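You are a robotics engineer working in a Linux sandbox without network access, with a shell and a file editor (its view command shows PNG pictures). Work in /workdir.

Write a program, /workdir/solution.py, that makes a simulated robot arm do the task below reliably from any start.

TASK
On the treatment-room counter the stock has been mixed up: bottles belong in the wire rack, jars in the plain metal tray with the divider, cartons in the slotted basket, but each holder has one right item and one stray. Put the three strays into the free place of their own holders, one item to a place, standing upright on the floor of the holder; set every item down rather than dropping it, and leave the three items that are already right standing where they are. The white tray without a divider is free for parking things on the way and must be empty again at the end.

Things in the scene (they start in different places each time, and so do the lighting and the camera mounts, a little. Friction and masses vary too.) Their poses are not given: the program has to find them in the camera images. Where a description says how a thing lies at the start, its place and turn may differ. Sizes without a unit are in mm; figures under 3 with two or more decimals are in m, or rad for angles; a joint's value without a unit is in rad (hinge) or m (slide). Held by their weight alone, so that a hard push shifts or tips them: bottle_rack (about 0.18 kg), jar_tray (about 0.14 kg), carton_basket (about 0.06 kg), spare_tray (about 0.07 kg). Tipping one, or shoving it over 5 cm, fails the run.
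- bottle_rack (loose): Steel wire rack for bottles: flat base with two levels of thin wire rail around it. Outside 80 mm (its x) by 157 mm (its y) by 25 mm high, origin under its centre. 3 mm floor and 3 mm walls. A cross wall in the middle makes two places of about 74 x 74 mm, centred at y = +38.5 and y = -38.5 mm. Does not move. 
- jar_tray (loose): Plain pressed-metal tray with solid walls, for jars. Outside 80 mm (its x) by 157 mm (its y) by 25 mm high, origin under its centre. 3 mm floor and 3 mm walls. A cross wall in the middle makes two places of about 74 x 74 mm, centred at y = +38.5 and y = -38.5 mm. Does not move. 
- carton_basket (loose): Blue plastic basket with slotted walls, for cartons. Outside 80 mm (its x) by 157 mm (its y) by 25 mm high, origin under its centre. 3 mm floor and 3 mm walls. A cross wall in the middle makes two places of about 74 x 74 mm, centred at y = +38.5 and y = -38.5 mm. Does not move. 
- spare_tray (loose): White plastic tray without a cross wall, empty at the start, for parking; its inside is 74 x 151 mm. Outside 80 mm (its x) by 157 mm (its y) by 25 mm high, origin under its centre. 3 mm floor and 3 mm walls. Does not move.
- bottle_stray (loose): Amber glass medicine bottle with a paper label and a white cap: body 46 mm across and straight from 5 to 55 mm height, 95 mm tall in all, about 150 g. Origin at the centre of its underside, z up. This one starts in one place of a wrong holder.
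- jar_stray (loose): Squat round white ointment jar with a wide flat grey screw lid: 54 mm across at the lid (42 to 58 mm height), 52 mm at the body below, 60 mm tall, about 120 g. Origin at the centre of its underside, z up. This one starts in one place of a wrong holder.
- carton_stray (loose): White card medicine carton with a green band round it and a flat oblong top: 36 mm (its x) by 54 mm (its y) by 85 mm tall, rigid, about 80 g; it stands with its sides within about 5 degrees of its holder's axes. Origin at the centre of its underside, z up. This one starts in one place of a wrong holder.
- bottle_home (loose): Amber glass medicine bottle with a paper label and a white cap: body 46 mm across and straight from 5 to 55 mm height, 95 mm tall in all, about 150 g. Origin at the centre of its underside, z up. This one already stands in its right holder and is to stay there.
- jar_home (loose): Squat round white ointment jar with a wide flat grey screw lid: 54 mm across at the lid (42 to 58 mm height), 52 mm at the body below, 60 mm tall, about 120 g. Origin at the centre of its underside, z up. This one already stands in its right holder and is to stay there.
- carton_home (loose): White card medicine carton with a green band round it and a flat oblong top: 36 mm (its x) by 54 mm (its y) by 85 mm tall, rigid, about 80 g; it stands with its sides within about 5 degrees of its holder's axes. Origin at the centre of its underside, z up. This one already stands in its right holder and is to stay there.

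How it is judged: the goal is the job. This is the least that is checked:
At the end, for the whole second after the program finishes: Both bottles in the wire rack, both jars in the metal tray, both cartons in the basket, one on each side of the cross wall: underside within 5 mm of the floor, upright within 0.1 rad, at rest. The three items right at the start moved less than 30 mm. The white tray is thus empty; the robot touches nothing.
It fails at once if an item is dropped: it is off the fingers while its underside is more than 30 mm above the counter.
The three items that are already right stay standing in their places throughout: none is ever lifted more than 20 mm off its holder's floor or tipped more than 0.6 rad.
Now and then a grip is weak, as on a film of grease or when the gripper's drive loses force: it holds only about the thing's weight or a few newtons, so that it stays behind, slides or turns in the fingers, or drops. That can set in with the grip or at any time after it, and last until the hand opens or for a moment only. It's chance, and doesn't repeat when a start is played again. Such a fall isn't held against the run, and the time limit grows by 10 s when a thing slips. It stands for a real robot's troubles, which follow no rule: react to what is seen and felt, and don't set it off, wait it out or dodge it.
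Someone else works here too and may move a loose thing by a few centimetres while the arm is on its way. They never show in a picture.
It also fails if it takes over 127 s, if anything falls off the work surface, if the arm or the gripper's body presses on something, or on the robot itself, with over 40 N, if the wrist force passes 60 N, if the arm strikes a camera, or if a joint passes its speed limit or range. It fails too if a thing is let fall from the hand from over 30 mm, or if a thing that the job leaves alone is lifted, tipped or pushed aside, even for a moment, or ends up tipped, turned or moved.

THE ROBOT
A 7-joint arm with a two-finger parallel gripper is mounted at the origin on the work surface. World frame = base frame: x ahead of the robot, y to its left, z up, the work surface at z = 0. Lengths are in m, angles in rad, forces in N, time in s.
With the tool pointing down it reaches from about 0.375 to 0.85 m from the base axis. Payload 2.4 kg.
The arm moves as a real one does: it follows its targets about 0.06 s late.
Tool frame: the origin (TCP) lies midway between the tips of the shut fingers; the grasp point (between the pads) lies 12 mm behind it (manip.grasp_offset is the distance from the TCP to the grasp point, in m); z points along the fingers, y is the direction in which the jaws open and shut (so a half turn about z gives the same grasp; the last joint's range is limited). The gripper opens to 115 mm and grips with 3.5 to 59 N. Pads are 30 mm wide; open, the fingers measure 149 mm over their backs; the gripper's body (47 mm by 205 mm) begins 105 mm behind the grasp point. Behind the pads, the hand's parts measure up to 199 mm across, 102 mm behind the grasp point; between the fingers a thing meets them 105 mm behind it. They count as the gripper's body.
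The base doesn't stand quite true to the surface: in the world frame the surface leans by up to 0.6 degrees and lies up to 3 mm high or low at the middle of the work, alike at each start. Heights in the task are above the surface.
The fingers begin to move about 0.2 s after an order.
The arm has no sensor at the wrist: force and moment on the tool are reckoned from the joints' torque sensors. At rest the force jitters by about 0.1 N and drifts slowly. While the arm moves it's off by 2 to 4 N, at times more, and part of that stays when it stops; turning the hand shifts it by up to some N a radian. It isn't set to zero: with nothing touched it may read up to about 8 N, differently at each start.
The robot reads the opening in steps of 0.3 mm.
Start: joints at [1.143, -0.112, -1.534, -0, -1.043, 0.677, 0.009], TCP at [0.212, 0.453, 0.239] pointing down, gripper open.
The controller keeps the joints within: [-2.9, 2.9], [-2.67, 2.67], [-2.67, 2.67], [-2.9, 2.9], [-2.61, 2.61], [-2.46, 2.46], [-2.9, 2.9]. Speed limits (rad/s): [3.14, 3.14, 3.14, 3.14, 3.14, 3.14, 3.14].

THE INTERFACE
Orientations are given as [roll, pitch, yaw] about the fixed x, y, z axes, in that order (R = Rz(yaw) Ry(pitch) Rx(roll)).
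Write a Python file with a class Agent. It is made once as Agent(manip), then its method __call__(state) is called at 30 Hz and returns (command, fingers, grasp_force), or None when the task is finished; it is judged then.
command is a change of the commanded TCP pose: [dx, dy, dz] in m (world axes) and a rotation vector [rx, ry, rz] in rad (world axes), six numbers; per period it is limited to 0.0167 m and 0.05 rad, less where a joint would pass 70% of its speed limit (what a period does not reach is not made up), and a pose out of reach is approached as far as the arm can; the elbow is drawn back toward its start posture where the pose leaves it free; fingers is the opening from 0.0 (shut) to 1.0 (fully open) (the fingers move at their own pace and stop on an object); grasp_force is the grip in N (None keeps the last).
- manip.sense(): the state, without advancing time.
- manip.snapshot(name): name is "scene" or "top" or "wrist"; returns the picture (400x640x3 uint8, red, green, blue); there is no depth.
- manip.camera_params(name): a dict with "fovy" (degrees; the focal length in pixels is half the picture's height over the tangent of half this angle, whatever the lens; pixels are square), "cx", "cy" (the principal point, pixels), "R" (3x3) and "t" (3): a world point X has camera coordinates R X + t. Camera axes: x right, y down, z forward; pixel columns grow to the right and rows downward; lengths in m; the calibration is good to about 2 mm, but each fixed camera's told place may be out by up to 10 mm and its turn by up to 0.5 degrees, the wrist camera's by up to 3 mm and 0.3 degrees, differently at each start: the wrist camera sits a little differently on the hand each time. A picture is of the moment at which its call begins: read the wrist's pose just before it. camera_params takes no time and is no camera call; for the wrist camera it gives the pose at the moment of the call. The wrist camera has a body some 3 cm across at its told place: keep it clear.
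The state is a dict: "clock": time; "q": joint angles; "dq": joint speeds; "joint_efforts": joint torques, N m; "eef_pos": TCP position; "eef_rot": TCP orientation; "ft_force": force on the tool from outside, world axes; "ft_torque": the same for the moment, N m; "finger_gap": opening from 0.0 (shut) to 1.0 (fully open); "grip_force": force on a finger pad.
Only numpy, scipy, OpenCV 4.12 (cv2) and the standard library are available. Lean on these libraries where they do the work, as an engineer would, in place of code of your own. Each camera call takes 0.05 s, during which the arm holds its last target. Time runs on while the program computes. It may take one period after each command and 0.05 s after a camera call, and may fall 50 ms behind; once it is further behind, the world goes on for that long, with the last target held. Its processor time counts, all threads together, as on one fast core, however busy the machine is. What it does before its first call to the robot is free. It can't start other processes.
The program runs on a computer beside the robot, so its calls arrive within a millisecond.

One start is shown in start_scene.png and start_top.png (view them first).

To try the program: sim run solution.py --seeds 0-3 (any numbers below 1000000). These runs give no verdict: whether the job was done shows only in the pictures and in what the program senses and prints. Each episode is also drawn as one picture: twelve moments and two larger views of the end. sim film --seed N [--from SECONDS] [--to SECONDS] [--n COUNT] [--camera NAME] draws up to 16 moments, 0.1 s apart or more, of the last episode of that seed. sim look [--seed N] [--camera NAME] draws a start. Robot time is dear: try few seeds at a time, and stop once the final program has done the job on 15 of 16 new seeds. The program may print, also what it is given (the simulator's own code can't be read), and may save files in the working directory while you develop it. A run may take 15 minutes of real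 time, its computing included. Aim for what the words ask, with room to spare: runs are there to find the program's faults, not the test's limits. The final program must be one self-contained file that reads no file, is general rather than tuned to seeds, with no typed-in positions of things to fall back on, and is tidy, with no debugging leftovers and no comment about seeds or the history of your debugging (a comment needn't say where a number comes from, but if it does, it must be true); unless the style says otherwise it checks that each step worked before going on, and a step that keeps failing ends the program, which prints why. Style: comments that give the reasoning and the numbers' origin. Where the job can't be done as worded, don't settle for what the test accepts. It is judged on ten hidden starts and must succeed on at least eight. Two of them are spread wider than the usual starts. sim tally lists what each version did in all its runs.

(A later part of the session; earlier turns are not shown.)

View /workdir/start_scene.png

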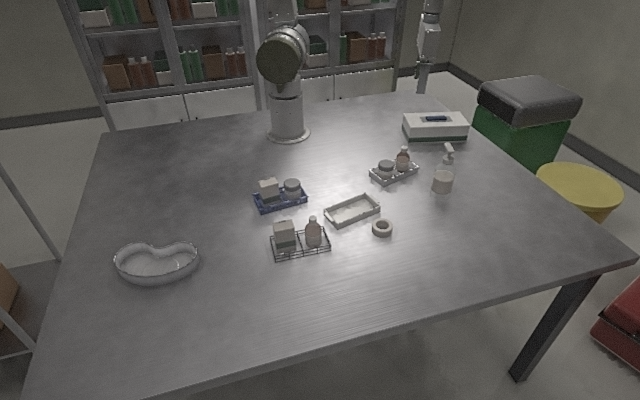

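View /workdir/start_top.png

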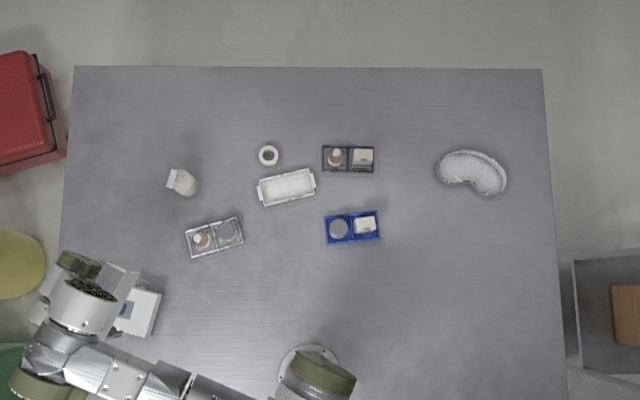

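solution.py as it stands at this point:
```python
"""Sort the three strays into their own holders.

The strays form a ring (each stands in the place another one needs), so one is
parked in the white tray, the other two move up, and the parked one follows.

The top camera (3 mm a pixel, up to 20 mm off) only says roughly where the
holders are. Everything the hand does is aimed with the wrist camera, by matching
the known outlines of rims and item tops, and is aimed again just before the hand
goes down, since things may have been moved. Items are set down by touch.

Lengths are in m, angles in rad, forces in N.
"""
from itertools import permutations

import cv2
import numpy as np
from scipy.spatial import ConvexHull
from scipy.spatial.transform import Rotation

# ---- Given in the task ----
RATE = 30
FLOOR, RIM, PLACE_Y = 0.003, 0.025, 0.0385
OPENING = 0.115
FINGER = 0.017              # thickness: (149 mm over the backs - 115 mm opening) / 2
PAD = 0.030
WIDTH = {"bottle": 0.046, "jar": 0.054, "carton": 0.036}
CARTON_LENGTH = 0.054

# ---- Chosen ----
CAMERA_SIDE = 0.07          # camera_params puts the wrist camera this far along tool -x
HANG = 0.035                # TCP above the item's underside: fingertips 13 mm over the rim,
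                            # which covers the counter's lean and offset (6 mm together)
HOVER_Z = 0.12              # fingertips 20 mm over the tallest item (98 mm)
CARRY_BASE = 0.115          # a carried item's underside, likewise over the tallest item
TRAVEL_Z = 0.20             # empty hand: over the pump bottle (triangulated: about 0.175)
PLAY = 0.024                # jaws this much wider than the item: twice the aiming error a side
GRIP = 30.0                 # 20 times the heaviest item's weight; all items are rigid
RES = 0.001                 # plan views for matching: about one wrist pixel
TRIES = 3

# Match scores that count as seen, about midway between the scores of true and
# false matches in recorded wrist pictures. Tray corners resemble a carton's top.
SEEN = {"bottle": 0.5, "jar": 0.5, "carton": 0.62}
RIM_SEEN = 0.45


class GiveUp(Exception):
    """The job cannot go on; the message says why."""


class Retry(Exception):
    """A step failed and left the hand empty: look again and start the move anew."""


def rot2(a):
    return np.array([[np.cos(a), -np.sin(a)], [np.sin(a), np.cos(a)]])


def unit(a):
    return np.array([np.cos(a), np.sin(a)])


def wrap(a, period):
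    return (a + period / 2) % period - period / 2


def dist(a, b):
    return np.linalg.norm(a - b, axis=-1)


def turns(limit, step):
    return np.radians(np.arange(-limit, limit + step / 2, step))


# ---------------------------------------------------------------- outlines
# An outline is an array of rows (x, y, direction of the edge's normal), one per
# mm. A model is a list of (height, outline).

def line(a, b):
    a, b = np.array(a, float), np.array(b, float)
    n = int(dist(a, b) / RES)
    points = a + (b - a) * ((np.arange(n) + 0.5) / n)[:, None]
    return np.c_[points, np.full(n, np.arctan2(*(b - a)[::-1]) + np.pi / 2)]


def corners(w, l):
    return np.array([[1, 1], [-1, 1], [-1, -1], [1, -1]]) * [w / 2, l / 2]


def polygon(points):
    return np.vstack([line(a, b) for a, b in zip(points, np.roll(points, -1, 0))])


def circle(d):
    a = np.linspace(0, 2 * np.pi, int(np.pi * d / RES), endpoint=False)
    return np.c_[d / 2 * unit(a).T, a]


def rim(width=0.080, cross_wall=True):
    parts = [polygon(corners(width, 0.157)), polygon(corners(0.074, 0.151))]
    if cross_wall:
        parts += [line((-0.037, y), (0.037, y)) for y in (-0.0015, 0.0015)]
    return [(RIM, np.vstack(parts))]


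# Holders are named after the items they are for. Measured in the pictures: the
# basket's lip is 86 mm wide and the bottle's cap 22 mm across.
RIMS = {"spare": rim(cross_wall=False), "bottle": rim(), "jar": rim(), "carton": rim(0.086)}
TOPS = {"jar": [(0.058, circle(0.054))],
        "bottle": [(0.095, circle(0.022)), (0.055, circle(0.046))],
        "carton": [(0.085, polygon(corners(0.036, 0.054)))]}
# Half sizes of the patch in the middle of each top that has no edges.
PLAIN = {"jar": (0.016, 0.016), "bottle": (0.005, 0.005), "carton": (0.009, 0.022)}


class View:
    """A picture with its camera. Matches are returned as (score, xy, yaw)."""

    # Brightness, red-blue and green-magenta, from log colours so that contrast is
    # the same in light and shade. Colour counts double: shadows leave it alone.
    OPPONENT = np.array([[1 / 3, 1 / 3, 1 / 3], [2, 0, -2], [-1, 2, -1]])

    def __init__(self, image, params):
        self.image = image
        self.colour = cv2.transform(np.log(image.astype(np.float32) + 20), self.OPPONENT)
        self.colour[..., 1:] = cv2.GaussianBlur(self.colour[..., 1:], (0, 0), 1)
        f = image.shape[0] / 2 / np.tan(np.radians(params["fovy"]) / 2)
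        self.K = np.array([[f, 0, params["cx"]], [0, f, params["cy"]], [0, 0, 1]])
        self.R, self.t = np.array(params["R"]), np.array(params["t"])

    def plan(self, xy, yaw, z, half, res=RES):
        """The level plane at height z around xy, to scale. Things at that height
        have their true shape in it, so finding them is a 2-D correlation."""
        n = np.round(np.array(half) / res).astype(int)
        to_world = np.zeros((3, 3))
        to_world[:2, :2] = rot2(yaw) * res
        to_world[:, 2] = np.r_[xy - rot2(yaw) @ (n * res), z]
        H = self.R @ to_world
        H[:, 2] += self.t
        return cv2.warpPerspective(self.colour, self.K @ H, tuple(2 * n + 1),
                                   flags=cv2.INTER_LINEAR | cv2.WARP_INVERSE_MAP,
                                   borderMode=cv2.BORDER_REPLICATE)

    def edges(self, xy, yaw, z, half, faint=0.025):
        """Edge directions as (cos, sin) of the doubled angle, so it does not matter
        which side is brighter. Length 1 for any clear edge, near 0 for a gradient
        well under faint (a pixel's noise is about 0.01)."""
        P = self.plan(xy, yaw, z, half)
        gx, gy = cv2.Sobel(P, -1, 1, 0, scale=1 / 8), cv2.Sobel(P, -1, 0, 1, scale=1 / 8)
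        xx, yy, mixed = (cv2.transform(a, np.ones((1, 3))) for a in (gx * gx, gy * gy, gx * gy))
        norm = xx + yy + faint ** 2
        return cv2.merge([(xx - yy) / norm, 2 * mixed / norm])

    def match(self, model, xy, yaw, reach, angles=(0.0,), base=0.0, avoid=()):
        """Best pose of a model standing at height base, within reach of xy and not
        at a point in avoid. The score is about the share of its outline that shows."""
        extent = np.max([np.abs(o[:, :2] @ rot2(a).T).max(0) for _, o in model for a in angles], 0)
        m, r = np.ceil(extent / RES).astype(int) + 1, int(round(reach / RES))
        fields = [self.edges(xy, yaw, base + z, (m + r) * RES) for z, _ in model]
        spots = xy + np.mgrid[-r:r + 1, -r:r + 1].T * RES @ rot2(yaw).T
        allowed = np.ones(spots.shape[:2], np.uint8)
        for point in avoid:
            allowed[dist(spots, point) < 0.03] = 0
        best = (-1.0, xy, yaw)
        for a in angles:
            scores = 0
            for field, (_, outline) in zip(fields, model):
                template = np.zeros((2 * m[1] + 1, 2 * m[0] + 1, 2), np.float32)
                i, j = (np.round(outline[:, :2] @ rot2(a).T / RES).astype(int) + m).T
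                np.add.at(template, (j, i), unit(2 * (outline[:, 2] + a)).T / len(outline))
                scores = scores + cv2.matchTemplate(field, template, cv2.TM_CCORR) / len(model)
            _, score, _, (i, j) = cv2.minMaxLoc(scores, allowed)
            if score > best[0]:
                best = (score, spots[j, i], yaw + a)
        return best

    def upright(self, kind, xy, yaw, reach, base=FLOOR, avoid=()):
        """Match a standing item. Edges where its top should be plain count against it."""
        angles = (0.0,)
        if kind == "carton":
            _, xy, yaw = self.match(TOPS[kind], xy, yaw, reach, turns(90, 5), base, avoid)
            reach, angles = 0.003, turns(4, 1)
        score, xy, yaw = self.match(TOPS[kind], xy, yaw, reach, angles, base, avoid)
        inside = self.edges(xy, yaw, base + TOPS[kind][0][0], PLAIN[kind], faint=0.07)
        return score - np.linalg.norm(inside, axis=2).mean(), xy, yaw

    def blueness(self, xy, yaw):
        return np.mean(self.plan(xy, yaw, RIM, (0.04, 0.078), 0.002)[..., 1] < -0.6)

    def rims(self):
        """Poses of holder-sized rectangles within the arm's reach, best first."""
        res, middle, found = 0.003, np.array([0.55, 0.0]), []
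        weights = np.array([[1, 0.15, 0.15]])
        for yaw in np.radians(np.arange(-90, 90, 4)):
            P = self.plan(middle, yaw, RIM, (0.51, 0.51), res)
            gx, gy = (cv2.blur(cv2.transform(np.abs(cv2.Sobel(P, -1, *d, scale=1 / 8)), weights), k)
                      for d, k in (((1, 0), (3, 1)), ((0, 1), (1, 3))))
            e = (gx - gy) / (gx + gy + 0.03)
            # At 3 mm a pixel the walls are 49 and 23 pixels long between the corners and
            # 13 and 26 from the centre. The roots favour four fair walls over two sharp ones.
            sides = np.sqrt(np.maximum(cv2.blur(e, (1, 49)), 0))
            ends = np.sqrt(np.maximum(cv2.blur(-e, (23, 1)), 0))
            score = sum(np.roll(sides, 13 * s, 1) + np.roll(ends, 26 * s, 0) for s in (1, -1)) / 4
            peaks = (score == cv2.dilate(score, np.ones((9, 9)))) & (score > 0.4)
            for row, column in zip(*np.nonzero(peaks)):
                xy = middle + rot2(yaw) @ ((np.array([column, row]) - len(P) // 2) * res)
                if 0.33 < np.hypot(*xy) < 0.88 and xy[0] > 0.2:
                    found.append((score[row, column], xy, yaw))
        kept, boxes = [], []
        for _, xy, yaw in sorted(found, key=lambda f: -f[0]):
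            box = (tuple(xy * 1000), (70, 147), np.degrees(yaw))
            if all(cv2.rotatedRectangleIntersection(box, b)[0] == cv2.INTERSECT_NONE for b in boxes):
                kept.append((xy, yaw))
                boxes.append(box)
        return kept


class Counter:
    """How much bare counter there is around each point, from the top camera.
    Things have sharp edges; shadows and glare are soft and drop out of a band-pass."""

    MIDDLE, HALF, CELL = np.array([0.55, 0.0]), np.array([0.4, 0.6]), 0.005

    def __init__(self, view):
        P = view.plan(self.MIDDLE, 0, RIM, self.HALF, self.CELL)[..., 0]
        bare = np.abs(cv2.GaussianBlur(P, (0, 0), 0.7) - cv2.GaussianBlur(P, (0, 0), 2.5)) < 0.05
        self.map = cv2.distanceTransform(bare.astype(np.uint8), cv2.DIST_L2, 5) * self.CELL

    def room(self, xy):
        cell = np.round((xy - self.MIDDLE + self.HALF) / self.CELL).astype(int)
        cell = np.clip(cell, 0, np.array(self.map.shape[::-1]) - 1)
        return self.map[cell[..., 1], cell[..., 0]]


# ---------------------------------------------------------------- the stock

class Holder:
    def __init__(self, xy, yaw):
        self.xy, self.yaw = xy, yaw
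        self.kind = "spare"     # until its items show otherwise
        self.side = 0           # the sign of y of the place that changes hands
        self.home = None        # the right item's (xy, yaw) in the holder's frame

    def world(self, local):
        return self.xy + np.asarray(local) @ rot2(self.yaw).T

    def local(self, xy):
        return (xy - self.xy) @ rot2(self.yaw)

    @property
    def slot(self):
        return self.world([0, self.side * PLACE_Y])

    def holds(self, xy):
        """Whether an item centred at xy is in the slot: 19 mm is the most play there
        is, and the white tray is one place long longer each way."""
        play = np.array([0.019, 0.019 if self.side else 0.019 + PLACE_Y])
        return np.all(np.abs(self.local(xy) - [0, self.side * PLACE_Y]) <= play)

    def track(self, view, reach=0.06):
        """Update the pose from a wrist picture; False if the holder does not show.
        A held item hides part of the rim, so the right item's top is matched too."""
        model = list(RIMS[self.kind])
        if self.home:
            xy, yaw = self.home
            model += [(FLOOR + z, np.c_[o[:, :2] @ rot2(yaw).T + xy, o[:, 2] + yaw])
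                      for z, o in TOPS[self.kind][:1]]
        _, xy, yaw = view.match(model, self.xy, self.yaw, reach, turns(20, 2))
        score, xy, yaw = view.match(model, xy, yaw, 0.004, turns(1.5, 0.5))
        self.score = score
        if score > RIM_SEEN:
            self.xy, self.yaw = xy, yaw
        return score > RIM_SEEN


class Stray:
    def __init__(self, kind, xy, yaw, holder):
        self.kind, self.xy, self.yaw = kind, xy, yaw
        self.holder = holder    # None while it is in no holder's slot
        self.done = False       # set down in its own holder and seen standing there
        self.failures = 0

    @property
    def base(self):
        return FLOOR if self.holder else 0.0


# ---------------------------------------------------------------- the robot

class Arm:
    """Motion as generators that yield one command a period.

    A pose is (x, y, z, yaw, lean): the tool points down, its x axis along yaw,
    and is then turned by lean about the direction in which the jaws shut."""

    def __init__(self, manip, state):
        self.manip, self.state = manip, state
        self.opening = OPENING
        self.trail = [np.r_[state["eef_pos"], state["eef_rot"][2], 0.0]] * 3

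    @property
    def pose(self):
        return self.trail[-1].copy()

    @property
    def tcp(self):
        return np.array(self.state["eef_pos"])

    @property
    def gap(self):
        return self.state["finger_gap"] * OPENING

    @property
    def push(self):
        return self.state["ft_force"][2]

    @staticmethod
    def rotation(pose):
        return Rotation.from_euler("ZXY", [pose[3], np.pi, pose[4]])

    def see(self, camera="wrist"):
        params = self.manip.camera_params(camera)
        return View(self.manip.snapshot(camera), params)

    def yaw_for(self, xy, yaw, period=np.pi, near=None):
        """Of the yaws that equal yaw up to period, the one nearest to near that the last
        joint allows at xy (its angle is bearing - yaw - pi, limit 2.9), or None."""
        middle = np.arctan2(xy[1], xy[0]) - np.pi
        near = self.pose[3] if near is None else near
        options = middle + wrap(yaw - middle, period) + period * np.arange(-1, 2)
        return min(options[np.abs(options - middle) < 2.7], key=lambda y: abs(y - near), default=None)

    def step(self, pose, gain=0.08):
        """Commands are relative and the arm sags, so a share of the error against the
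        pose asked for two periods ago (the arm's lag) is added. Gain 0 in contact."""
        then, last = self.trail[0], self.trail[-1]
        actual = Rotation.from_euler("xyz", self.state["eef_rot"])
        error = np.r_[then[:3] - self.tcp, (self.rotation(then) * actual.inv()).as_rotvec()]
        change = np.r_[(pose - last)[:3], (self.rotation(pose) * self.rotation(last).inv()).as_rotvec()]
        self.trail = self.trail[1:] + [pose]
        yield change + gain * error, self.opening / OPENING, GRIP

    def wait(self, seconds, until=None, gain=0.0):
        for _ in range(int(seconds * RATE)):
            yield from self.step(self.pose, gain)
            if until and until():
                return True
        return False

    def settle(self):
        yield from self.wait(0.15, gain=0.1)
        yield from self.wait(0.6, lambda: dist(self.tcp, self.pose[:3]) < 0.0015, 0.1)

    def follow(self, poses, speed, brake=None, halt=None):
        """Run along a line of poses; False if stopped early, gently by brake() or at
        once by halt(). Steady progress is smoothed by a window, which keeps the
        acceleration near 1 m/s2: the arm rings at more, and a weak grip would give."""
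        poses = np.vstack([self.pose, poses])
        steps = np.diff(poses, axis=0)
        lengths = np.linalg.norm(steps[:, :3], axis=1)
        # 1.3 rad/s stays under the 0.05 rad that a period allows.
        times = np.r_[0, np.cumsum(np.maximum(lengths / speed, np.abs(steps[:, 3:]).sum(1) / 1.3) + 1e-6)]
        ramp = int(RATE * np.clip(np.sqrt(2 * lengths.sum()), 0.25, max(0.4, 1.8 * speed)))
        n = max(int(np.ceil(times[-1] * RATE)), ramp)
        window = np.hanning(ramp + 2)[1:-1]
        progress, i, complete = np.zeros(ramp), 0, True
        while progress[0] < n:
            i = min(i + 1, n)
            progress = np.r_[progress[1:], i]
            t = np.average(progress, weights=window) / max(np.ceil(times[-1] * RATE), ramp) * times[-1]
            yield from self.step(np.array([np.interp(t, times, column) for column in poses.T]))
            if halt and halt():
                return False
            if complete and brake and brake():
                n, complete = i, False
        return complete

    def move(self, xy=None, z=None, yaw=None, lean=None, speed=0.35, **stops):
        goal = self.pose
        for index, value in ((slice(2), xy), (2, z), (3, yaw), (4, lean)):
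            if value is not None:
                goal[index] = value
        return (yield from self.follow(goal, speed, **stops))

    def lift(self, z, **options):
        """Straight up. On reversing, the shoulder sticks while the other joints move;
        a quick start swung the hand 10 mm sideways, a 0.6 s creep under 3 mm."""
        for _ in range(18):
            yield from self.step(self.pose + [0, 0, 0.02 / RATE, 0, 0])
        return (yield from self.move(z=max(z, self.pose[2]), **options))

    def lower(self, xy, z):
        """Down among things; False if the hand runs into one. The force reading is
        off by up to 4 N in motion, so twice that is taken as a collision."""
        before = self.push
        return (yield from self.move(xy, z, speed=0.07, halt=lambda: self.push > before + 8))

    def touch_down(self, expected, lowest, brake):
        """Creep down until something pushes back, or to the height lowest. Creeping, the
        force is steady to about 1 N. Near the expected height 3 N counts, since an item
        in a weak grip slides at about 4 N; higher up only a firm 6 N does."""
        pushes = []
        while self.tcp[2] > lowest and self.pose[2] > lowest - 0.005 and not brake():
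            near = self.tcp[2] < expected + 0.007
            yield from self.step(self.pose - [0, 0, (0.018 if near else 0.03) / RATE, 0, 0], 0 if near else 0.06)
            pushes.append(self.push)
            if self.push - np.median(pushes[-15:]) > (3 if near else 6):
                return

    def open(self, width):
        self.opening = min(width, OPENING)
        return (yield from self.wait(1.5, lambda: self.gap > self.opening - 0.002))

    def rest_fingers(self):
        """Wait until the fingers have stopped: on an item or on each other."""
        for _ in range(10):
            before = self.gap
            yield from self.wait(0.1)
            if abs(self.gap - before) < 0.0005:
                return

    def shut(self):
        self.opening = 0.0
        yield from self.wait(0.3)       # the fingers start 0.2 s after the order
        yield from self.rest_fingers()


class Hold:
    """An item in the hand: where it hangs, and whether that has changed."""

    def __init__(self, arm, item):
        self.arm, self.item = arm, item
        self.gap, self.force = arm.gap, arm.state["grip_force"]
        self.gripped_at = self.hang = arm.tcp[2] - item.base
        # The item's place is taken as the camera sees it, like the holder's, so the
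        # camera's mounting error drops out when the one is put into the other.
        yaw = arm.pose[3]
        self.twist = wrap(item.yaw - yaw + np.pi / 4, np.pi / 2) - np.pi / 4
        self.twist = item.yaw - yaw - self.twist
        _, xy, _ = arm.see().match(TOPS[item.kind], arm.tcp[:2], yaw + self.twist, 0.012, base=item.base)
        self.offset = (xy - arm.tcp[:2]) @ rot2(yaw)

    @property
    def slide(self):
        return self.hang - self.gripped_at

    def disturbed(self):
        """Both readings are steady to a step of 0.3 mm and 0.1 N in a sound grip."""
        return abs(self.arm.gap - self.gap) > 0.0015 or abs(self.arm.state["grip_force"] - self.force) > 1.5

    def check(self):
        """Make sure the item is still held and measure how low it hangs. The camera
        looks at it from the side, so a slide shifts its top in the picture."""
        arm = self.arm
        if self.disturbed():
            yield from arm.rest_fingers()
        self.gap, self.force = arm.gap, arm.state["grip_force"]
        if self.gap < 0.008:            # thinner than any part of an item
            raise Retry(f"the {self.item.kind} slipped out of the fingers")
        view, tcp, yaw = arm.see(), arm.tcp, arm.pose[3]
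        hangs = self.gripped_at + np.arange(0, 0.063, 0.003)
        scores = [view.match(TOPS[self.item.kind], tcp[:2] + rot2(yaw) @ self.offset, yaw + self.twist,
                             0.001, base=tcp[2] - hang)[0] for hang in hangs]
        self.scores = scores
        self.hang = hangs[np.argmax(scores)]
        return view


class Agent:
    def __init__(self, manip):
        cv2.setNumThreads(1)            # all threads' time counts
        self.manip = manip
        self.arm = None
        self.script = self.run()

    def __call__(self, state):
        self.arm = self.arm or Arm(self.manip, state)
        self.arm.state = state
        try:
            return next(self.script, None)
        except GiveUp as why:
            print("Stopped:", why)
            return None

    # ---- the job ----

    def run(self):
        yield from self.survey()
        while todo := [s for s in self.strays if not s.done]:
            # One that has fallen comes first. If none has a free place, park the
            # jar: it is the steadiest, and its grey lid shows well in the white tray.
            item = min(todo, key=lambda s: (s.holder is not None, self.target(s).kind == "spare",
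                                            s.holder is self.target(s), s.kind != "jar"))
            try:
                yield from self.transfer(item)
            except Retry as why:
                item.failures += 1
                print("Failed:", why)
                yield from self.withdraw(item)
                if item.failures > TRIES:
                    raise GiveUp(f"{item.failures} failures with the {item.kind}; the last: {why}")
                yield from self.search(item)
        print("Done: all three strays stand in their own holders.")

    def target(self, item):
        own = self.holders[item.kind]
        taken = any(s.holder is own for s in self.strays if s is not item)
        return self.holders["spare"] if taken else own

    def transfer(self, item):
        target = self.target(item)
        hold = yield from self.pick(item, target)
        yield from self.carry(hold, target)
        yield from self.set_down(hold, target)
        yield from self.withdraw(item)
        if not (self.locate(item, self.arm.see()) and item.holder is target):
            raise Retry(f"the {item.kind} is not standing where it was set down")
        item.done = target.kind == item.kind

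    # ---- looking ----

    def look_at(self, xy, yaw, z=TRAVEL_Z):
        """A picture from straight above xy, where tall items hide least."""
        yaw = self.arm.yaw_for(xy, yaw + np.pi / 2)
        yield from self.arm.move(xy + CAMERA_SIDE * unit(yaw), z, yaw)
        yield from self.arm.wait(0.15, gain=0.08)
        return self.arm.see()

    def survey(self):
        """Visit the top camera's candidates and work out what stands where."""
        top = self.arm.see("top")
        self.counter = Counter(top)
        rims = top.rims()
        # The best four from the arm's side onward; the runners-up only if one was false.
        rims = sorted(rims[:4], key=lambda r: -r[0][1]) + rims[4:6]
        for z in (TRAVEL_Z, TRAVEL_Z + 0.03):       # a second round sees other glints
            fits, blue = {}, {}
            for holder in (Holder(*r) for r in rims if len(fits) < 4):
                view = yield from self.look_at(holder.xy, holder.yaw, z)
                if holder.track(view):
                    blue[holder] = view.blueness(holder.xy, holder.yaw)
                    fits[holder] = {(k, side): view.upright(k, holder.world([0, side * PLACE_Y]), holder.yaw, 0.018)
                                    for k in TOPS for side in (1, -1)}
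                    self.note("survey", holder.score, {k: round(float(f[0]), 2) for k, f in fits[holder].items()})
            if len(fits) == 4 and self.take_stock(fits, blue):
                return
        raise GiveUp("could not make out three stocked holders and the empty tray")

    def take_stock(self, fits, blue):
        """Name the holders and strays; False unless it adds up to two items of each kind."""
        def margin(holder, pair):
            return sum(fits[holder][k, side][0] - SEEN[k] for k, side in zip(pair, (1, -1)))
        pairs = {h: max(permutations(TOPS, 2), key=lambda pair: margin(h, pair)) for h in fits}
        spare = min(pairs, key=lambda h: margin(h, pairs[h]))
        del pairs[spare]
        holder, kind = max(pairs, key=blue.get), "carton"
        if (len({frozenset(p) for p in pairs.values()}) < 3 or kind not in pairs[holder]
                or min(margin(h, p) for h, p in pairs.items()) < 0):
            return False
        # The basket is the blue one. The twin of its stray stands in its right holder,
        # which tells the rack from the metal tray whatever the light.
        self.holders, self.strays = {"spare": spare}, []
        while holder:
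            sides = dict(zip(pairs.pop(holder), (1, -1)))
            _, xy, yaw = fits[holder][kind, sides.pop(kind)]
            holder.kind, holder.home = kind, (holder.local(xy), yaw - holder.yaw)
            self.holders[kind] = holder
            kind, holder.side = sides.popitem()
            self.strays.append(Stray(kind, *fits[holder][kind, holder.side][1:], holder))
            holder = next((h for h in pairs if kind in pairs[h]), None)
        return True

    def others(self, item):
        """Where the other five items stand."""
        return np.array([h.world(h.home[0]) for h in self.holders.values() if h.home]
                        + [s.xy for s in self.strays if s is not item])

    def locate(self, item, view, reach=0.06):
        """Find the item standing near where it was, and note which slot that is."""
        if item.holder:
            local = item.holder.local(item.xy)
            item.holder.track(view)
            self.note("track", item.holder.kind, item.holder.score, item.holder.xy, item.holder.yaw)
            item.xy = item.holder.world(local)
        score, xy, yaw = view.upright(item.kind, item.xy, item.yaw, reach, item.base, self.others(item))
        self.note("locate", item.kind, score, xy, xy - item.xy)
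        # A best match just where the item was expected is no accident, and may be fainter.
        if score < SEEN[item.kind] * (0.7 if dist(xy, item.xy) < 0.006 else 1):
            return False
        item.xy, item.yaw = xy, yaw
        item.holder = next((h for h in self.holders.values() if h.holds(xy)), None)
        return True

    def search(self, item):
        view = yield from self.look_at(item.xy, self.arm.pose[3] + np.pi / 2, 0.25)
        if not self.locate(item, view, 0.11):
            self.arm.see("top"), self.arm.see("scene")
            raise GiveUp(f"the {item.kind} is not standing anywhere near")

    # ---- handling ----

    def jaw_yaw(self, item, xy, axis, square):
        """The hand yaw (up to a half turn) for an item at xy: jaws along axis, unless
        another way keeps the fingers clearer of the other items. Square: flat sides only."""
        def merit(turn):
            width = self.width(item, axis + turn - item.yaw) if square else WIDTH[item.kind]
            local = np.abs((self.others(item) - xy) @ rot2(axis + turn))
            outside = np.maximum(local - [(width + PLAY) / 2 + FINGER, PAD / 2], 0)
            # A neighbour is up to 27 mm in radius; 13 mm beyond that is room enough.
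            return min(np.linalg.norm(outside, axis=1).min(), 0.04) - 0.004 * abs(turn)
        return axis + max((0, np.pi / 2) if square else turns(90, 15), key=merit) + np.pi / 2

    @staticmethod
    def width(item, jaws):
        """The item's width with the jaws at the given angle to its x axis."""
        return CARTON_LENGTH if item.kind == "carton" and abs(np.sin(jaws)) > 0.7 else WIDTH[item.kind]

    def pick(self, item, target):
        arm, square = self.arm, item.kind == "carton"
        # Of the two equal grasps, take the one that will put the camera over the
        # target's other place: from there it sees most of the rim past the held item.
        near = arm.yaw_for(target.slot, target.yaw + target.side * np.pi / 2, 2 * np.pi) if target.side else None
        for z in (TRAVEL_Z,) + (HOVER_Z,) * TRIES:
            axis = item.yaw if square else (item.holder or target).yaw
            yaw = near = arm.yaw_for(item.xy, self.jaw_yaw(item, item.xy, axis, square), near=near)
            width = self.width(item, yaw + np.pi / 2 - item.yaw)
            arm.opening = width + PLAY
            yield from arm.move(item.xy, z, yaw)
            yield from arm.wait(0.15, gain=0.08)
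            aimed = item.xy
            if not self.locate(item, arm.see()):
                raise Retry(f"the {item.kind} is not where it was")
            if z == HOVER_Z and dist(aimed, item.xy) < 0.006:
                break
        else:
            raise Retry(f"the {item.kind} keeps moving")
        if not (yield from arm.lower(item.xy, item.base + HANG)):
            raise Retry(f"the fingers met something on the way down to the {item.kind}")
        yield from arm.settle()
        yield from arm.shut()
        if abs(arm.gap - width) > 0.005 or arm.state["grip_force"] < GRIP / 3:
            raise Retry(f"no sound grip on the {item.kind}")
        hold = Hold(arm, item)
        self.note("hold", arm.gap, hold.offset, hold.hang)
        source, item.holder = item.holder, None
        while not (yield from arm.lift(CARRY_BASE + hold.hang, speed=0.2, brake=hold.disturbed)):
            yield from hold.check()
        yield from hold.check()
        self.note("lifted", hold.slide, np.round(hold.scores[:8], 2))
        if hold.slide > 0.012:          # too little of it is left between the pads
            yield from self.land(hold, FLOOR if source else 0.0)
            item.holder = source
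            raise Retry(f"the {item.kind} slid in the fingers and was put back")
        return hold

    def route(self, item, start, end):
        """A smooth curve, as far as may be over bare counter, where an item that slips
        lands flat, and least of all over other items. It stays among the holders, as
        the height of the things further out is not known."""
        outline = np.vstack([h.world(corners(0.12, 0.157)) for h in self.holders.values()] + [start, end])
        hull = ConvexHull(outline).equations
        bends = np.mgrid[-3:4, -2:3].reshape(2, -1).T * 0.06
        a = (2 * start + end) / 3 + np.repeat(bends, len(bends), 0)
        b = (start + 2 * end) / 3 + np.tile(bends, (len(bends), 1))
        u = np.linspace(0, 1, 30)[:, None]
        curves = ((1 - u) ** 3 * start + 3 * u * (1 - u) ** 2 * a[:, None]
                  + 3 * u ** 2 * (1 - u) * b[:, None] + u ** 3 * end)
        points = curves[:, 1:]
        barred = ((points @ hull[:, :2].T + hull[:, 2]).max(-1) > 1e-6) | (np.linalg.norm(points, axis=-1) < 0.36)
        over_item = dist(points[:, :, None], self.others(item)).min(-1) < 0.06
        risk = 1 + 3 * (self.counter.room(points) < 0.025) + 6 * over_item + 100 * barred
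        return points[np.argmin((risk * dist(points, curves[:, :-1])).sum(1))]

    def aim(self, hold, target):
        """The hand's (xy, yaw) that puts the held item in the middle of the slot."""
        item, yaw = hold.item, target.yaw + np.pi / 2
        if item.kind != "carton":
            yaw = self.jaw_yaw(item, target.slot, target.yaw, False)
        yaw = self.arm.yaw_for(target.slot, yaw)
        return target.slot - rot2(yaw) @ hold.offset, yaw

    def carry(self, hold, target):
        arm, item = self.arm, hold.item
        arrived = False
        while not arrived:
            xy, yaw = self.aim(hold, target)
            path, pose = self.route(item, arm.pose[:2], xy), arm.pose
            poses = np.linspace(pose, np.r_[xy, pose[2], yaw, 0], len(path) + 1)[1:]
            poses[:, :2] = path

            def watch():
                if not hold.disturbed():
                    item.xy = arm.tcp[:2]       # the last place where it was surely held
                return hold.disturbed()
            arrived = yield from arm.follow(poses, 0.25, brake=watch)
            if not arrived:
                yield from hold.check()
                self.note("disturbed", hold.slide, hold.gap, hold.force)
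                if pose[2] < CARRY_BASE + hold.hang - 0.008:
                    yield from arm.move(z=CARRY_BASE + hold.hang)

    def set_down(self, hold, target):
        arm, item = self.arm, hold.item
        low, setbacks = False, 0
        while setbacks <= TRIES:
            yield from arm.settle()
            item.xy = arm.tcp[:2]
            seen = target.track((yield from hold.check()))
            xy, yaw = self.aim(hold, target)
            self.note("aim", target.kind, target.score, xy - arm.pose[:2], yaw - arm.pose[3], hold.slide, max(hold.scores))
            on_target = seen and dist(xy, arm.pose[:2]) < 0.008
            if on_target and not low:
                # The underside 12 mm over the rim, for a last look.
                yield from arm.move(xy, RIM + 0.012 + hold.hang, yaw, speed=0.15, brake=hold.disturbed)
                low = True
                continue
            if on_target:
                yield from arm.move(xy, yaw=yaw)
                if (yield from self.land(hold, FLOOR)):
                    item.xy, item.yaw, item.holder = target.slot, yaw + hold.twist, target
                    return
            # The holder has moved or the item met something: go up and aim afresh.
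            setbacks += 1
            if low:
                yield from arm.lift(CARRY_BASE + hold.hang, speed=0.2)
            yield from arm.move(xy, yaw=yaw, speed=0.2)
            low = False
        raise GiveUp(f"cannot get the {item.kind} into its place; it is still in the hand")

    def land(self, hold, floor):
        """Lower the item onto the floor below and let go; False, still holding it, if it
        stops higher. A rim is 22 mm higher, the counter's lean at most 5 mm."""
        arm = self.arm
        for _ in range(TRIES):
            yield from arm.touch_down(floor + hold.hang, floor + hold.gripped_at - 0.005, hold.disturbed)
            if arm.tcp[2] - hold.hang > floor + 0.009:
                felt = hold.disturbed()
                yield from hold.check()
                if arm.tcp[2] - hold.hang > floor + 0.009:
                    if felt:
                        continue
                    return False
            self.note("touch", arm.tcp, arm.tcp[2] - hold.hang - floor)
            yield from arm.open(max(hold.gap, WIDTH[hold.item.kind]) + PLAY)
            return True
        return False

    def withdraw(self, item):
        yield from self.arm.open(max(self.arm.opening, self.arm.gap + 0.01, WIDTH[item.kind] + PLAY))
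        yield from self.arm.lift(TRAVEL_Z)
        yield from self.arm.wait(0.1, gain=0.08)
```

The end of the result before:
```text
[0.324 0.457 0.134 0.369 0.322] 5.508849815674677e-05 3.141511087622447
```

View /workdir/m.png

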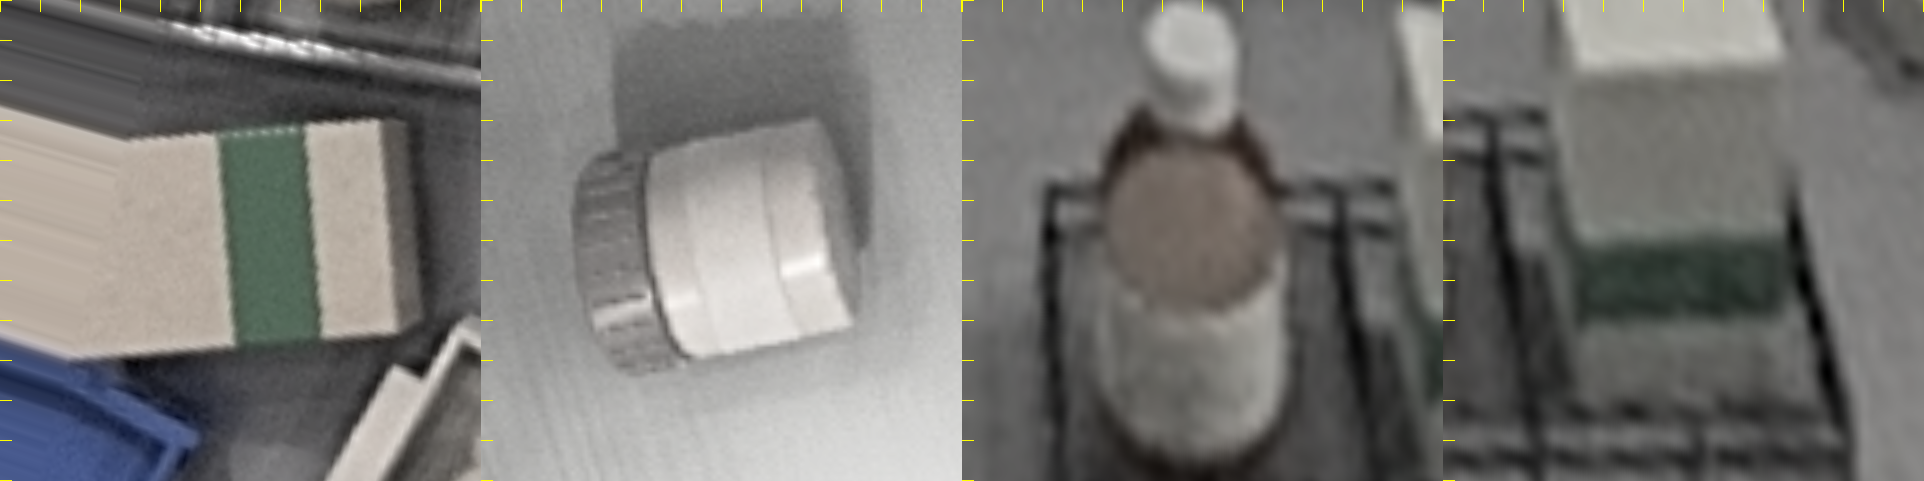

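```bash
cd /workdir; python3 - <<'E'
s=open('solution.py').read()
def rep(a,b):
    global s
    assert s.count(a)==1,(s.count(a),a); s=s.replace(a,b)
rep('''CARTON_LENGTH = 0.054
''','''HEIGHT = {"bottle": 0.095, "jar": 0.060, "carton": 0.085}
CARTON_LENGTH = 0.054
''')
rep('''class View:
''','''def side_view(profile, marks):
    """Outline of an item on its side, centred, its top toward +x. profile holds (height,
    width) pairs of the standing item, marks the heights of lines that run round it."""
    x, w = np.array(profile).T
    middle = x[-1] / 2
    half = np.c_[x - middle, w / 2]
    return np.vstack([polygon(np.vstack([half, half[::-1] * [1, -1]]))]
                     + [line((m - middle, -w[0] / 2), (m - middle, w[0] / 2)) for m in marks])


# The ways an item can lie: (width across, height of its axis, model). Shoulder and
# band were measured in the pictures.
SIDES = {"jar": [(0.053, 0.027, [(0.027, side_view([(0, 0.052), (0.060, 0.054)], [0.042]))])],
         "bottle": [(0.046, 0.023, [(0.023, side_view([(0, 0.046), (0.055, 0.046), (0.076, 0.022),
                                                       (0.095, 0.022)], []))])],
         "carton": [(w, h / 2, [(h, side_view([(0, w), (0.085, w)], [0.020, 0.041]))])
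                    for w, h in ((0.054, 0.036), (0.036, 0.054))]}
# What tells the ends apart: (x on the side view, colour weights). The jar's lid is
# darker, the bottle's shoulder redder, the carton's band greener than the spot at -x.
MARK = {"jar": (0.021, (-1, 0, 0)), "bottle": (0.015, (0, 1, 0)), "carton": (-0.012, (0, 0, 1))}
Lying = namedtuple("Lying", "score xy axis width radius")


class View:
''')
rep('from itertools','from collections import namedtuple\nfrom itertools')
rep('''    def blueness(self''','''    def lying(self, kind, xy, reach, avoid):
        """Match an item on its side, on the counter or up on a rim; None if there is none."""
        found = []
        for (width, radius, model), base in product(SIDES[kind], (0.0, RIM - FLOOR)):
            _, at, axis = self.match(model, xy, 0, reach, turns(180, 5), base, avoid)
            score, at, axis = self.match(model, at, axis, 0.003, turns(4, 1), base)
            x, weights = MARK[kind]
            here, opposite = (self.plan(at + s * x * unit(axis), axis, base + 2 * radius, (0.004, 0.01)).mean((0, 1))
                              for s in (1, -1))
            contrast = (here - opposite) @ weights
            print("   lying", kind, width, base, round(score, 2), at, round(axis, 2), round(contrast, 2))
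            if score > SIDE_SEEN and abs(contrast) > 0.12:
                found.append(Lying(score, at, axis + np.pi * (contrast < 0), width, radius))
        return max(found, key=lambda f: f.score, default=None)

    def blueness(self''')
rep('import permutations','import permutations, product')
rep('RIM_SEEN = 0.45','RIM_SEEN, SIDE_SEEN = 0.45, 0.5')
a=s.index('class Counter:'); b=s.index('# ---------------------------------------------------------------- the stock')
s=s[:a]+'''class Counter:
    """The counter as the top camera saw it at the start."""

    MIDDLE, HALF, CELL = np.array([0.5, 0.0]), np.array([0.45, 0.7]), 0.005

    def __init__(self, view):
        # Things have sharp edges; shadows and glare are soft and drop out of a band-pass.
        self.picture = self.flatten(view)
        bare = np.abs(self.band_pass(self.picture[..., 0], 2.5)) < 0.05
        self.clearance = cv2.distanceTransform(bare.astype(np.uint8), cv2.DIST_L2, 5) * self.CELL

    def flatten(self, view):
        return view.plan(self.MIDDLE, 0, RIM, self.HALF, self.CELL)

    @staticmethod
    def band_pass(image, width):
        return cv2.GaussianBlur(image, (0, 0), 0.7) - cv2.GaussianBlur(image, (0, 0), width)

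    def room(self, xy):
        """The distance from each point to the nearest thing."""
        cell = np.round((xy - self.MIDDLE + self.HALF) / self.CELL).astype(int)
        cell = np.clip(cell, 0, np.array(self.clearance.shape[::-1]) - 1)
        return self.clearance[cell[..., 1], cell[..., 0]]

    def changes(self, view, known):
        """Item-sized spots in the arm's reach that look different now, the clearest
        first, and those at the known points last."""
        change = np.abs(self.band_pass(self.flatten(view) - self.picture, 12)) @ [1, 0.3, 0.3]
        change = cv2.GaussianBlur(np.minimum(change, 0.25), (0, 0), 3)
        rows, columns = np.nonzero((change == cv2.dilate(change, np.ones((11, 11)))) & (change > 0.05))
        spots = self.MIDDLE - self.HALF + np.c_[columns, rows] * self.CELL
        rank = change[rows, columns] - (dist(spots[:, None], known).min(1) < 0.035)
        return [spots[i] for i in np.argsort(-rank) if 0.27 < np.hypot(*spots[i]) < 0.86 and spots[i, 0] > 0.1]


'''+s[b:]
rep('''        self.failures = 0
''','''        self.start = xy
        self.failures = 0
''')
rep('''        self.twist = wrap(item.yaw - yaw + np.pi / 4, np.pi / 2) - np.pi / 4
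        self.twist = item.yaw - yaw - self.twist
''','''        self.twist = item.yaw - yaw - wrap(item.yaw - yaw, np.pi / 2)       # the pads square it up
''')
a=s.index('    def run(self):'); b=s.index('    def target(self')
s=s[:a]+'''    def run(self):
        self.rest = self.arm.pose
        yield from self.survey()
        lost = None
        while todo := [s for s in self.strays if not s.done]:
            # One that has fallen comes first. If none has a free place, park the
            # jar: it is the steadiest, and its grey lid shows well in the white tray.
            item = lost or min(todo, key=lambda s: (s.holder is not None, self.target(s).kind == "spare",
                                                    s.kind != "jar"))
            try:
                if lost:
                    yield from self.recover(item)
                    lost = None
                else:
                    yield from self.transfer(item)
            except Retry as why:
                print("Failed:", why)
                lost = item
                item.failures += 1
                yield from self.withdraw(item)
                if item.failures > TRIES:
                    raise GiveUp(f"{item.failures} failures with the {item.kind}; the last: {why}")
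        print("Done: all three strays stand in their own holders.")

'''+s[b:]
rep('''        if not (self.locate(item, self.arm.see()) and item.holder is target):
''','''        view = self.arm.see()
        target.track(view)
        if not (self.locate(item, view) and self.slot_at(item.xy) is target):
''')
rep('''        item.done = target.kind''','''        item.holder, item.done = target, target.kind''')
rep('item.xy, item.yaw, item.holder = target.slot, yaw + hold.twist, target','item.xy, item.yaw = target.slot, yaw + hold.twist')
a=s.index('    def locate(self'); b=s.index('    # ---- handling ----')
s=s[:a]+'''    def slot_at(self, xy):
        return next((h for h in self.holders.values() if h.holds(xy)), None)

    def locate(self, item, view, around=None, doubt=0.0):
        """Find the item standing within 60 mm of where it was, or of the point around."""
        around = item.xy if around is None else around
        score, xy, yaw = view.upright(item.kind, around, item.yaw, 0.06, item.base, self.others(item))
        self.note("locate", item.kind, score, xy, xy - item.xy)
        # A best match just where the item was expected is no accident, and may be fainter.
        if score < SEEN[item.kind] + (-0.15 if dist(xy, item.xy) < 0.006 else doubt):
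            return False
        if item.holder:                 # whoever moved it moved its holder too
            item.holder.xy = item.holder.xy + xy - item.xy
        item.xy, item.yaw = xy, yaw
        return True

'''+s[b:]
s+='''
    # ---- after a fall ----

    def recover(self, item):
        """Find the item again and leave it standing: first where it was last known to
        be, then wherever the top camera, with the arm out of its way, sees a change."""
        if (yield from self.recover_at(item, item.xy)):
            return
        yield from self.arm.follow(self.rest, 0.45)
        yield from self.arm.wait(0.15, gain=0.08)
        known = np.array([s.start for s in self.strays] + [s.xy for s in self.strays if s is not item])
        spots = self.counter.changes(self.arm.see("top"), known)
        self.note("changes", np.array(spots))
        for spot in spots[:4]:
            if (yield from self.recover_at(item, spot)):
                return
        raise GiveUp(f"the {item.kind} cannot be found within the arm's reach")

    def recover_at(self, item, xy):
        self.arm.opening = OPENING      # fingers out of the picture's middle
        view = yield from self.look_at(xy, np.arctan2(xy[1], xy[0]))
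        item.holder = None
        if self.locate(item, view, xy, doubt=0.1):
            for holder in self.holders.values():        # a fall may have shifted the one it is in
                if dist(holder.xy, item.xy) < 0.09:
                    view = yield from self.look_at(holder.xy, holder.yaw)
                    holder.track(view)
            item.holder = self.slot_at(item.xy)
            return True
        lying = view.lying(item.kind, xy, 0.06, self.others(item))
        if lying:
            lying = yield from self.lay_in_the_open(item, lying)
            yield from self.stand_up(item, lying)
        return lying is not None

    def look_at_lying(self, item, xy, axis):
        """Look from straight above until it is found where it was: it may still roll."""
        for _ in range(TRIES + 1):
            view = yield from self.look_at(xy, axis + np.pi / 2)
            lying = view.lying(item.kind, xy, 0.035, self.others(item))
            if not lying:
                break
            if dist(lying.xy, xy) < 0.012:
                return lying
            item.xy = xy = lying.xy
        raise Retry(f"lost sight of the fallen {item.kind}")

    def open_site(self, item):
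        """A spot to stand an item up, and the way its top should point there. The hand
        leans across the arm's plane, where the wrist has room both ways, and reaches
        0.17 m over the top end and 0.3 m over the other. Half its body is 0.1 m wide."""
        r, bearing, way = (a.ravel() for a in np.meshgrid(np.arange(0.46, 0.7, 0.03), turns(70, 3), (1, -1)))
        sites, axes = r[:, None] * unit(bearing).T, bearing + way * np.pi / 2
        strips = sites[:, None] + np.linspace(-0.3, 0.17, 12)[:, None] * unit(axes).T[:, None]
        holders = np.array([h.xy for h in self.holders.values()])       # they may have been moved
        room = np.minimum(self.counter.room(strips), dist(strips[:, :, None], holders).min(-1) - 0.06)
        best = np.argmax(np.minimum(room.min(1), 0.13) - 0.05 * dist(sites, item.xy))
        self.note("site", sites[best], axes[best], room[best].min())
        return sites[best], axes[best]

    def grip_lying(self, item, xy, yaw, lean, width):
        """Feel the way down, to a rim or to fingertips 15 mm over the counter, and shut."""
        arm = self.arm
        arm.opening = min(width + PLAY, OPENING)
        yield from arm.move(xy, HOVER_Z, yaw, lean)
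        if not (yield from arm.lower(xy, 0.04)):
            raise Retry(f"the fingers met something over the fallen {item.kind}")
        yield from arm.touch_down(0.0, 0.015, lambda: False)
        yield from arm.shut()
        self.note("grip lying", arm.tcp, arm.gap, width)
        if abs(arm.gap - width) > 0.008:
            raise Retry(f"no sound grip on the fallen {item.kind}")

    def put_lying(self, item, height, width):
        """Set down by touch what should meet the counter with the TCP at height."""
        arm = self.arm
        yield from arm.move(z=height + 0.02, speed=0.2)
        item.xy = arm.tcp[:2]
        if arm.gap < width - 0.008:
            raise Retry(f"the fallen {item.kind} slipped out of the fingers")
        yield from arm.touch_down(height, 0.010, lambda: False)
        self.note("put", arm.tcp, height)
        yield from self.withdraw(item, width)

    def lay_in_the_open(self, item, lying):
        """There is no room to lean the hand among the holders, so first take it out."""
        arm = self.arm
        lying = yield from self.look_at_lying(item, lying.xy, lying.axis)
        walls = np.vstack([h.world(RIMS[h.kind][0][1][:, :2]) for h in self.holders.values()])

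        def merit(grasp):
            jaws, width = grasp
            # A finger must miss the other items, and only gets low enough beside a wall.
            return (2 * min(finger_room(self.others(item), lying.xy, jaws, width), 0.035)
                    + min(finger_room(walls, lying.xy, jaws, width), 0.002))
        grasps = [(lying.axis + np.pi / 2, lying.width), (lying.axis, HEIGHT[item.kind])]   # across, by the ends
        jaws, width = sorted(grasps, key=merit, reverse=True)[item.failures > 2]
        yaw = arm.yaw_for(lying.xy, jaws + np.pi / 2)
        yield from self.grip_lying(item, lying.xy, yaw, 0.0, width)
        height = arm.tcp[2]
        site, axis = self.open_site(item)
        # If the last joint cannot make that turn, the other way round will do.
        turned = yaw + axis - lying.axis
        yaw = arm.yaw_for(site, turned, 2 * np.pi) or arm.yaw_for(site, turned)
        yield from arm.lift(TRAVEL_Z)
        yield from arm.move(site, yaw=yaw)
        yield from self.put_lying(item, height, width)
        return (yield from self.look_at_lying(item, site, axis))

    def stand_up(self, item, lying):
        """Grip it leaning 35 degrees over its top end and turn a quarter, which leaves the
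        hand 55 degrees over the other way with its body 60 mm clear of the counter."""
        arm = self.arm
        reach_in = 0.028                # from its underside: both ridges of the pads on the straight body
        xy = lying.xy + (reach_in - HEIGHT[item.kind] / 2) * unit(lying.axis)
        yaw = arm.yaw_for(xy, lying.axis)
        way = np.sign(np.cos(yaw - lying.axis))
        yield from self.grip_lying(item, xy, yaw, -way * np.radians(35), lying.width)
        yield from arm.lift(0.06)
        yield from arm.move(lean=way * np.radians(55))
        self.arm.see("scene")
        yield from self.put_lying(item, reach_in, lying.width)
        yield from arm.move(lean=0.0)
        yield from arm.wait(0.15, gain=0.08)
        if not self.locate(item, arm.see()):
            raise Retry(f"the {item.kind} did not stay standing")
'''
rep('''    def withdraw(self, item):
        yield from self.arm.open(max(self.arm.opening, self.arm.gap + 0.01, WIDTH[item.kind] + PLAY))
''','''    def withdraw(self, item, width=0.0):
        yield from self.arm.open(max(self.arm.opening, self.arm.gap, max(width, WIDTH[item.kind]) + PLAY))
''')
rep('''            local = np.abs((self.others(item) - xy) @ rot2(axis + turn))
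            outside = np.maximum(local - [(width + PLAY) / 2 + FINGER, PAD / 2], 0)
''','')
rep('min(np.linalg.norm(outside, axis=1).min(), 0.04)','min(finger_room(self.others(item), xy, axis + turn, width), 0.04)')
rep('''# ---------------------------------------------------------------- outlines''','''def finger_room(points, xy, jaws, width):
    """Least distance from the points to fingers that are open for a thing of the
    given width at xy and shut along the direction jaws."""
    local = np.abs(np.abs((points - xy) @ rot2(jaws)) - [(width + PLAY + FINGER) / 2, 0])
    return np.linalg.norm(np.maximum(local - [FINGER / 2, PAD / 2], 0), axis=1).min()


# ---------------------------------------------------------------- outlines''')
rep('''    n = int(dist(a, b) / RES)
''','''    n = max(int(dist(a, b) / RES), 1)
''')
open('solution.py','w').write(s)
E
sed -i 's/DROP_AT = .*/DROP_AT = {"jar": 0.08, "carton": 9, "bottle": 9}/' inj.py; cat solution.py inj.py devtail.py > dev.py; sim run dev.py --seeds 9 | grep -v "track\|survey"
```

```text
seed 9: ran (117.64 s, 4.58 s of it while the program computed)
  peaks (forces smoothed over 0.04 s; joint_speed as a share of its limit): {'wrist_N': 10.02, 'joint_speed': 0.5}
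  printed:
    id 41224
    7.8 locate jar 0.8632 [ 0.4495 -0.1478] [0.0013 0.0025]
    8.8 locate jar 0.863 [ 0.4473 -0.1474] [-0.0022  0.0004]
    11.2 hold 0.0527 [ 0.003 -0.001] 0.0353
    12.7 lifted 0.003 [0.54 0.61 0.6  0.49 0.46 0.44 0.44 0.43]
    INJECT jar 13.2667 [ 0.4188 -0.0714  0.1503 -1.2662  0.    ]
    Failed: the jar slipped out of the fingers
    17.5 locate jar -0.0134 [ 0.3384 -0.0069] [-0.0746  0.0389]
       lying jar 0.053 0.0 0.23 [ 0.353  -0.0038] -2.98 -0.11
       lying jar 0.053 0.022000000000000002 0.22 [ 0.4461 -0.0953] -1.36 0.44
    20.2 changes [[ 0.295  0.63 ]
     [ 0.305  0.7  ]
     [ 0.32  -0.03 ]
     [ 0.23   0.575]
     [ 0.46  -0.15 ]]
    22.1 locate jar 0.1187 [0.2514 0.5707] [-0.1616  0.6165]
       lying jar 0.053 0.0 0.34 [0.303 0.614] -1.83 0.02
       lying jar 0.053 0.022000000000000002 0.37 [0.301 0.614] -1.83 0.02
    23.4 locate jar 0.182 [0.3136 0.7162] [-0.0994  0.762 ]
       lying jar 0.053 0.0 0.37 [0.332 0.717] 0.0 0.13
       lying jar 0.053 0.022000000000000002 0.39 [0.332 0.715] 0.0 0.15
    26.7 locate jar 0.2323 [ 0.3258 -0.0115] [-0.0872  0.0343]
       lying jar 0.053 0.0 0.67 [ 0.311 -0.01 ] -2.97 0.28
       lying jar 0.053 0.022000000000000002 0.63 [ 0.312 -0.01 ] -2.98 0.28
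       lying jar 0.053 0.0 0.67 [ 0.313 -0.01 ] -3.0 0.28
       lying jar 0.053 0.022000000000000002 0.59 [ 0.313 -0.012] -2.95 0.36
    32.9 grip lying [ 0.3132 -0.0096  0.0119] 0.0515 0.053
    32.9 site [ 0.1797 -0.4234] 0.4014 0.1359
    39.5 put [ 0.1802 -0.4234  0.0108] 0.0119
       lying jar 0.053 0.0 0.62 [ 0.1797 -0.4244] 0.4 0.27
       lying jar 0.053 0.022000000000000002 0.59 [ 0.1787 -0.4234] 0.4 0.27
    46.9 grip lying [ 0.1776 -0.4254  0.0119] 0.0518 0.053
    50.7 put [ 0.1777 -0.4255  0.0293] 0.028
    54.0 locate jar 0.5379 [ 0.1614 -0.4339] [-0.018  -0.0097]
    55.5 locate jar 0.6091 [ 0.1611 -0.433 ] [-0.0003  0.001 ]
    56.5 locate jar 0.7393 [ 0.1618 -0.4317] [0.0007 0.0012]
    58.9 hold 0.0527 [ 0.    -0.001] 0.0353
    60.5 lifted 0.0 [0.62 0.56 0.44 0.45 0.47 0.44 0.42 0.45]
    63.7 aim spare 0.5646 [ 0.0013 -0.0006] 0.0087 0.003 0.6355
    64.9 aim spare 0.6927 [0.0009 0.0004] -0.0 0.003 0.5221
    66.9 touch [0.5407 0.0957 0.0389] -0.0024
    69.1 locate jar 0.7083 [0.5406 0.0969] [-0.0013  0.0006]
    70.5 locate carton 0.8245 [0.4507 0.232 ] [0.001  0.0003]
    71.4 locate carton 0.7604 [0.4514 0.2332] [0.0007 0.0012]
    73.9 hold 0.0356 [ 0.001 -0.001] 0.0355
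    75.4 lifted 0.003 [0.86 0.91 0.78 0.71 0.48 0.35 0.35 0.25]
    78.0 aim carton 0.7301 [ 0.0018 -0.0026] 0.0 0.003 0.9406
    79.2 aim carton 0.6818 [0.0028 0.0009] -0.0262 0.003 0.9308
    81.3 touch [ 0.4548 -0.1535  0.0392] -0.0023
    83.5 locate carton 0.87 [ 0.4557 -0.1542] [ 0.0003 -0.001 ]
    86.5 locate bottle 0.8143 [ 0.6946 -0.1189] [0.0006 0.0019]
    87.5 locate bottle 0.6662 [ 0.6946 -0.1189] [0. 0.]
    89.8 hold 0.0453 [ 0.003 -0.001] 0.0354
    91.4 lifted 0.003 [0.64 0.64 0.51 0.5  0.53 0.54 0.49 0.39]
    94.7 aim bottle 0.7874 [-0.0005 -0.0011] 0.0087 0.003 0.6984
    96.0 aim bottle 0.7177 [0.0019 0.0004] 0.0262 0.003 0.715
    98.0 touch [0.4492 0.2288 0.0403] -0.0011
    100.2 locate bottle 0.8374 [0.449  0.2266] [-0.0002  0.001 ]
    103.4 locate jar 0.7784 [0.5413 0.095 ] [ 0.0007 -0.0019]
    104.3 locate jar 0.6806 [0.5422 0.0953] [0.0009 0.0004]
    106.7 hold 0.0527 [ 0.002 -0.001] 0.0356
    108.3 lifted 0.006 [0.65 0.71 0.71 0.65 0.45 0.34 0.28 0.31]
    110.4 aim jar 0.6331 [ 0.0033 -0.0041] -0.0087 0.003 0.6229
    111.7 aim jar 0.571 [-0.0009 -0.0007] -0.0087 0.003 0.6205
    113.8 touch [ 0.6903 -0.1252  0.0374] -0.0042
    116.1 locate jar 0.4892 [ 0.6878 -0.1262] [-0.0041 -0.0029]
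    Done: all three strays stand in their own holders.
seed 9 drawn, picture: /workdir/pics/film_17_9.png
1 run
```

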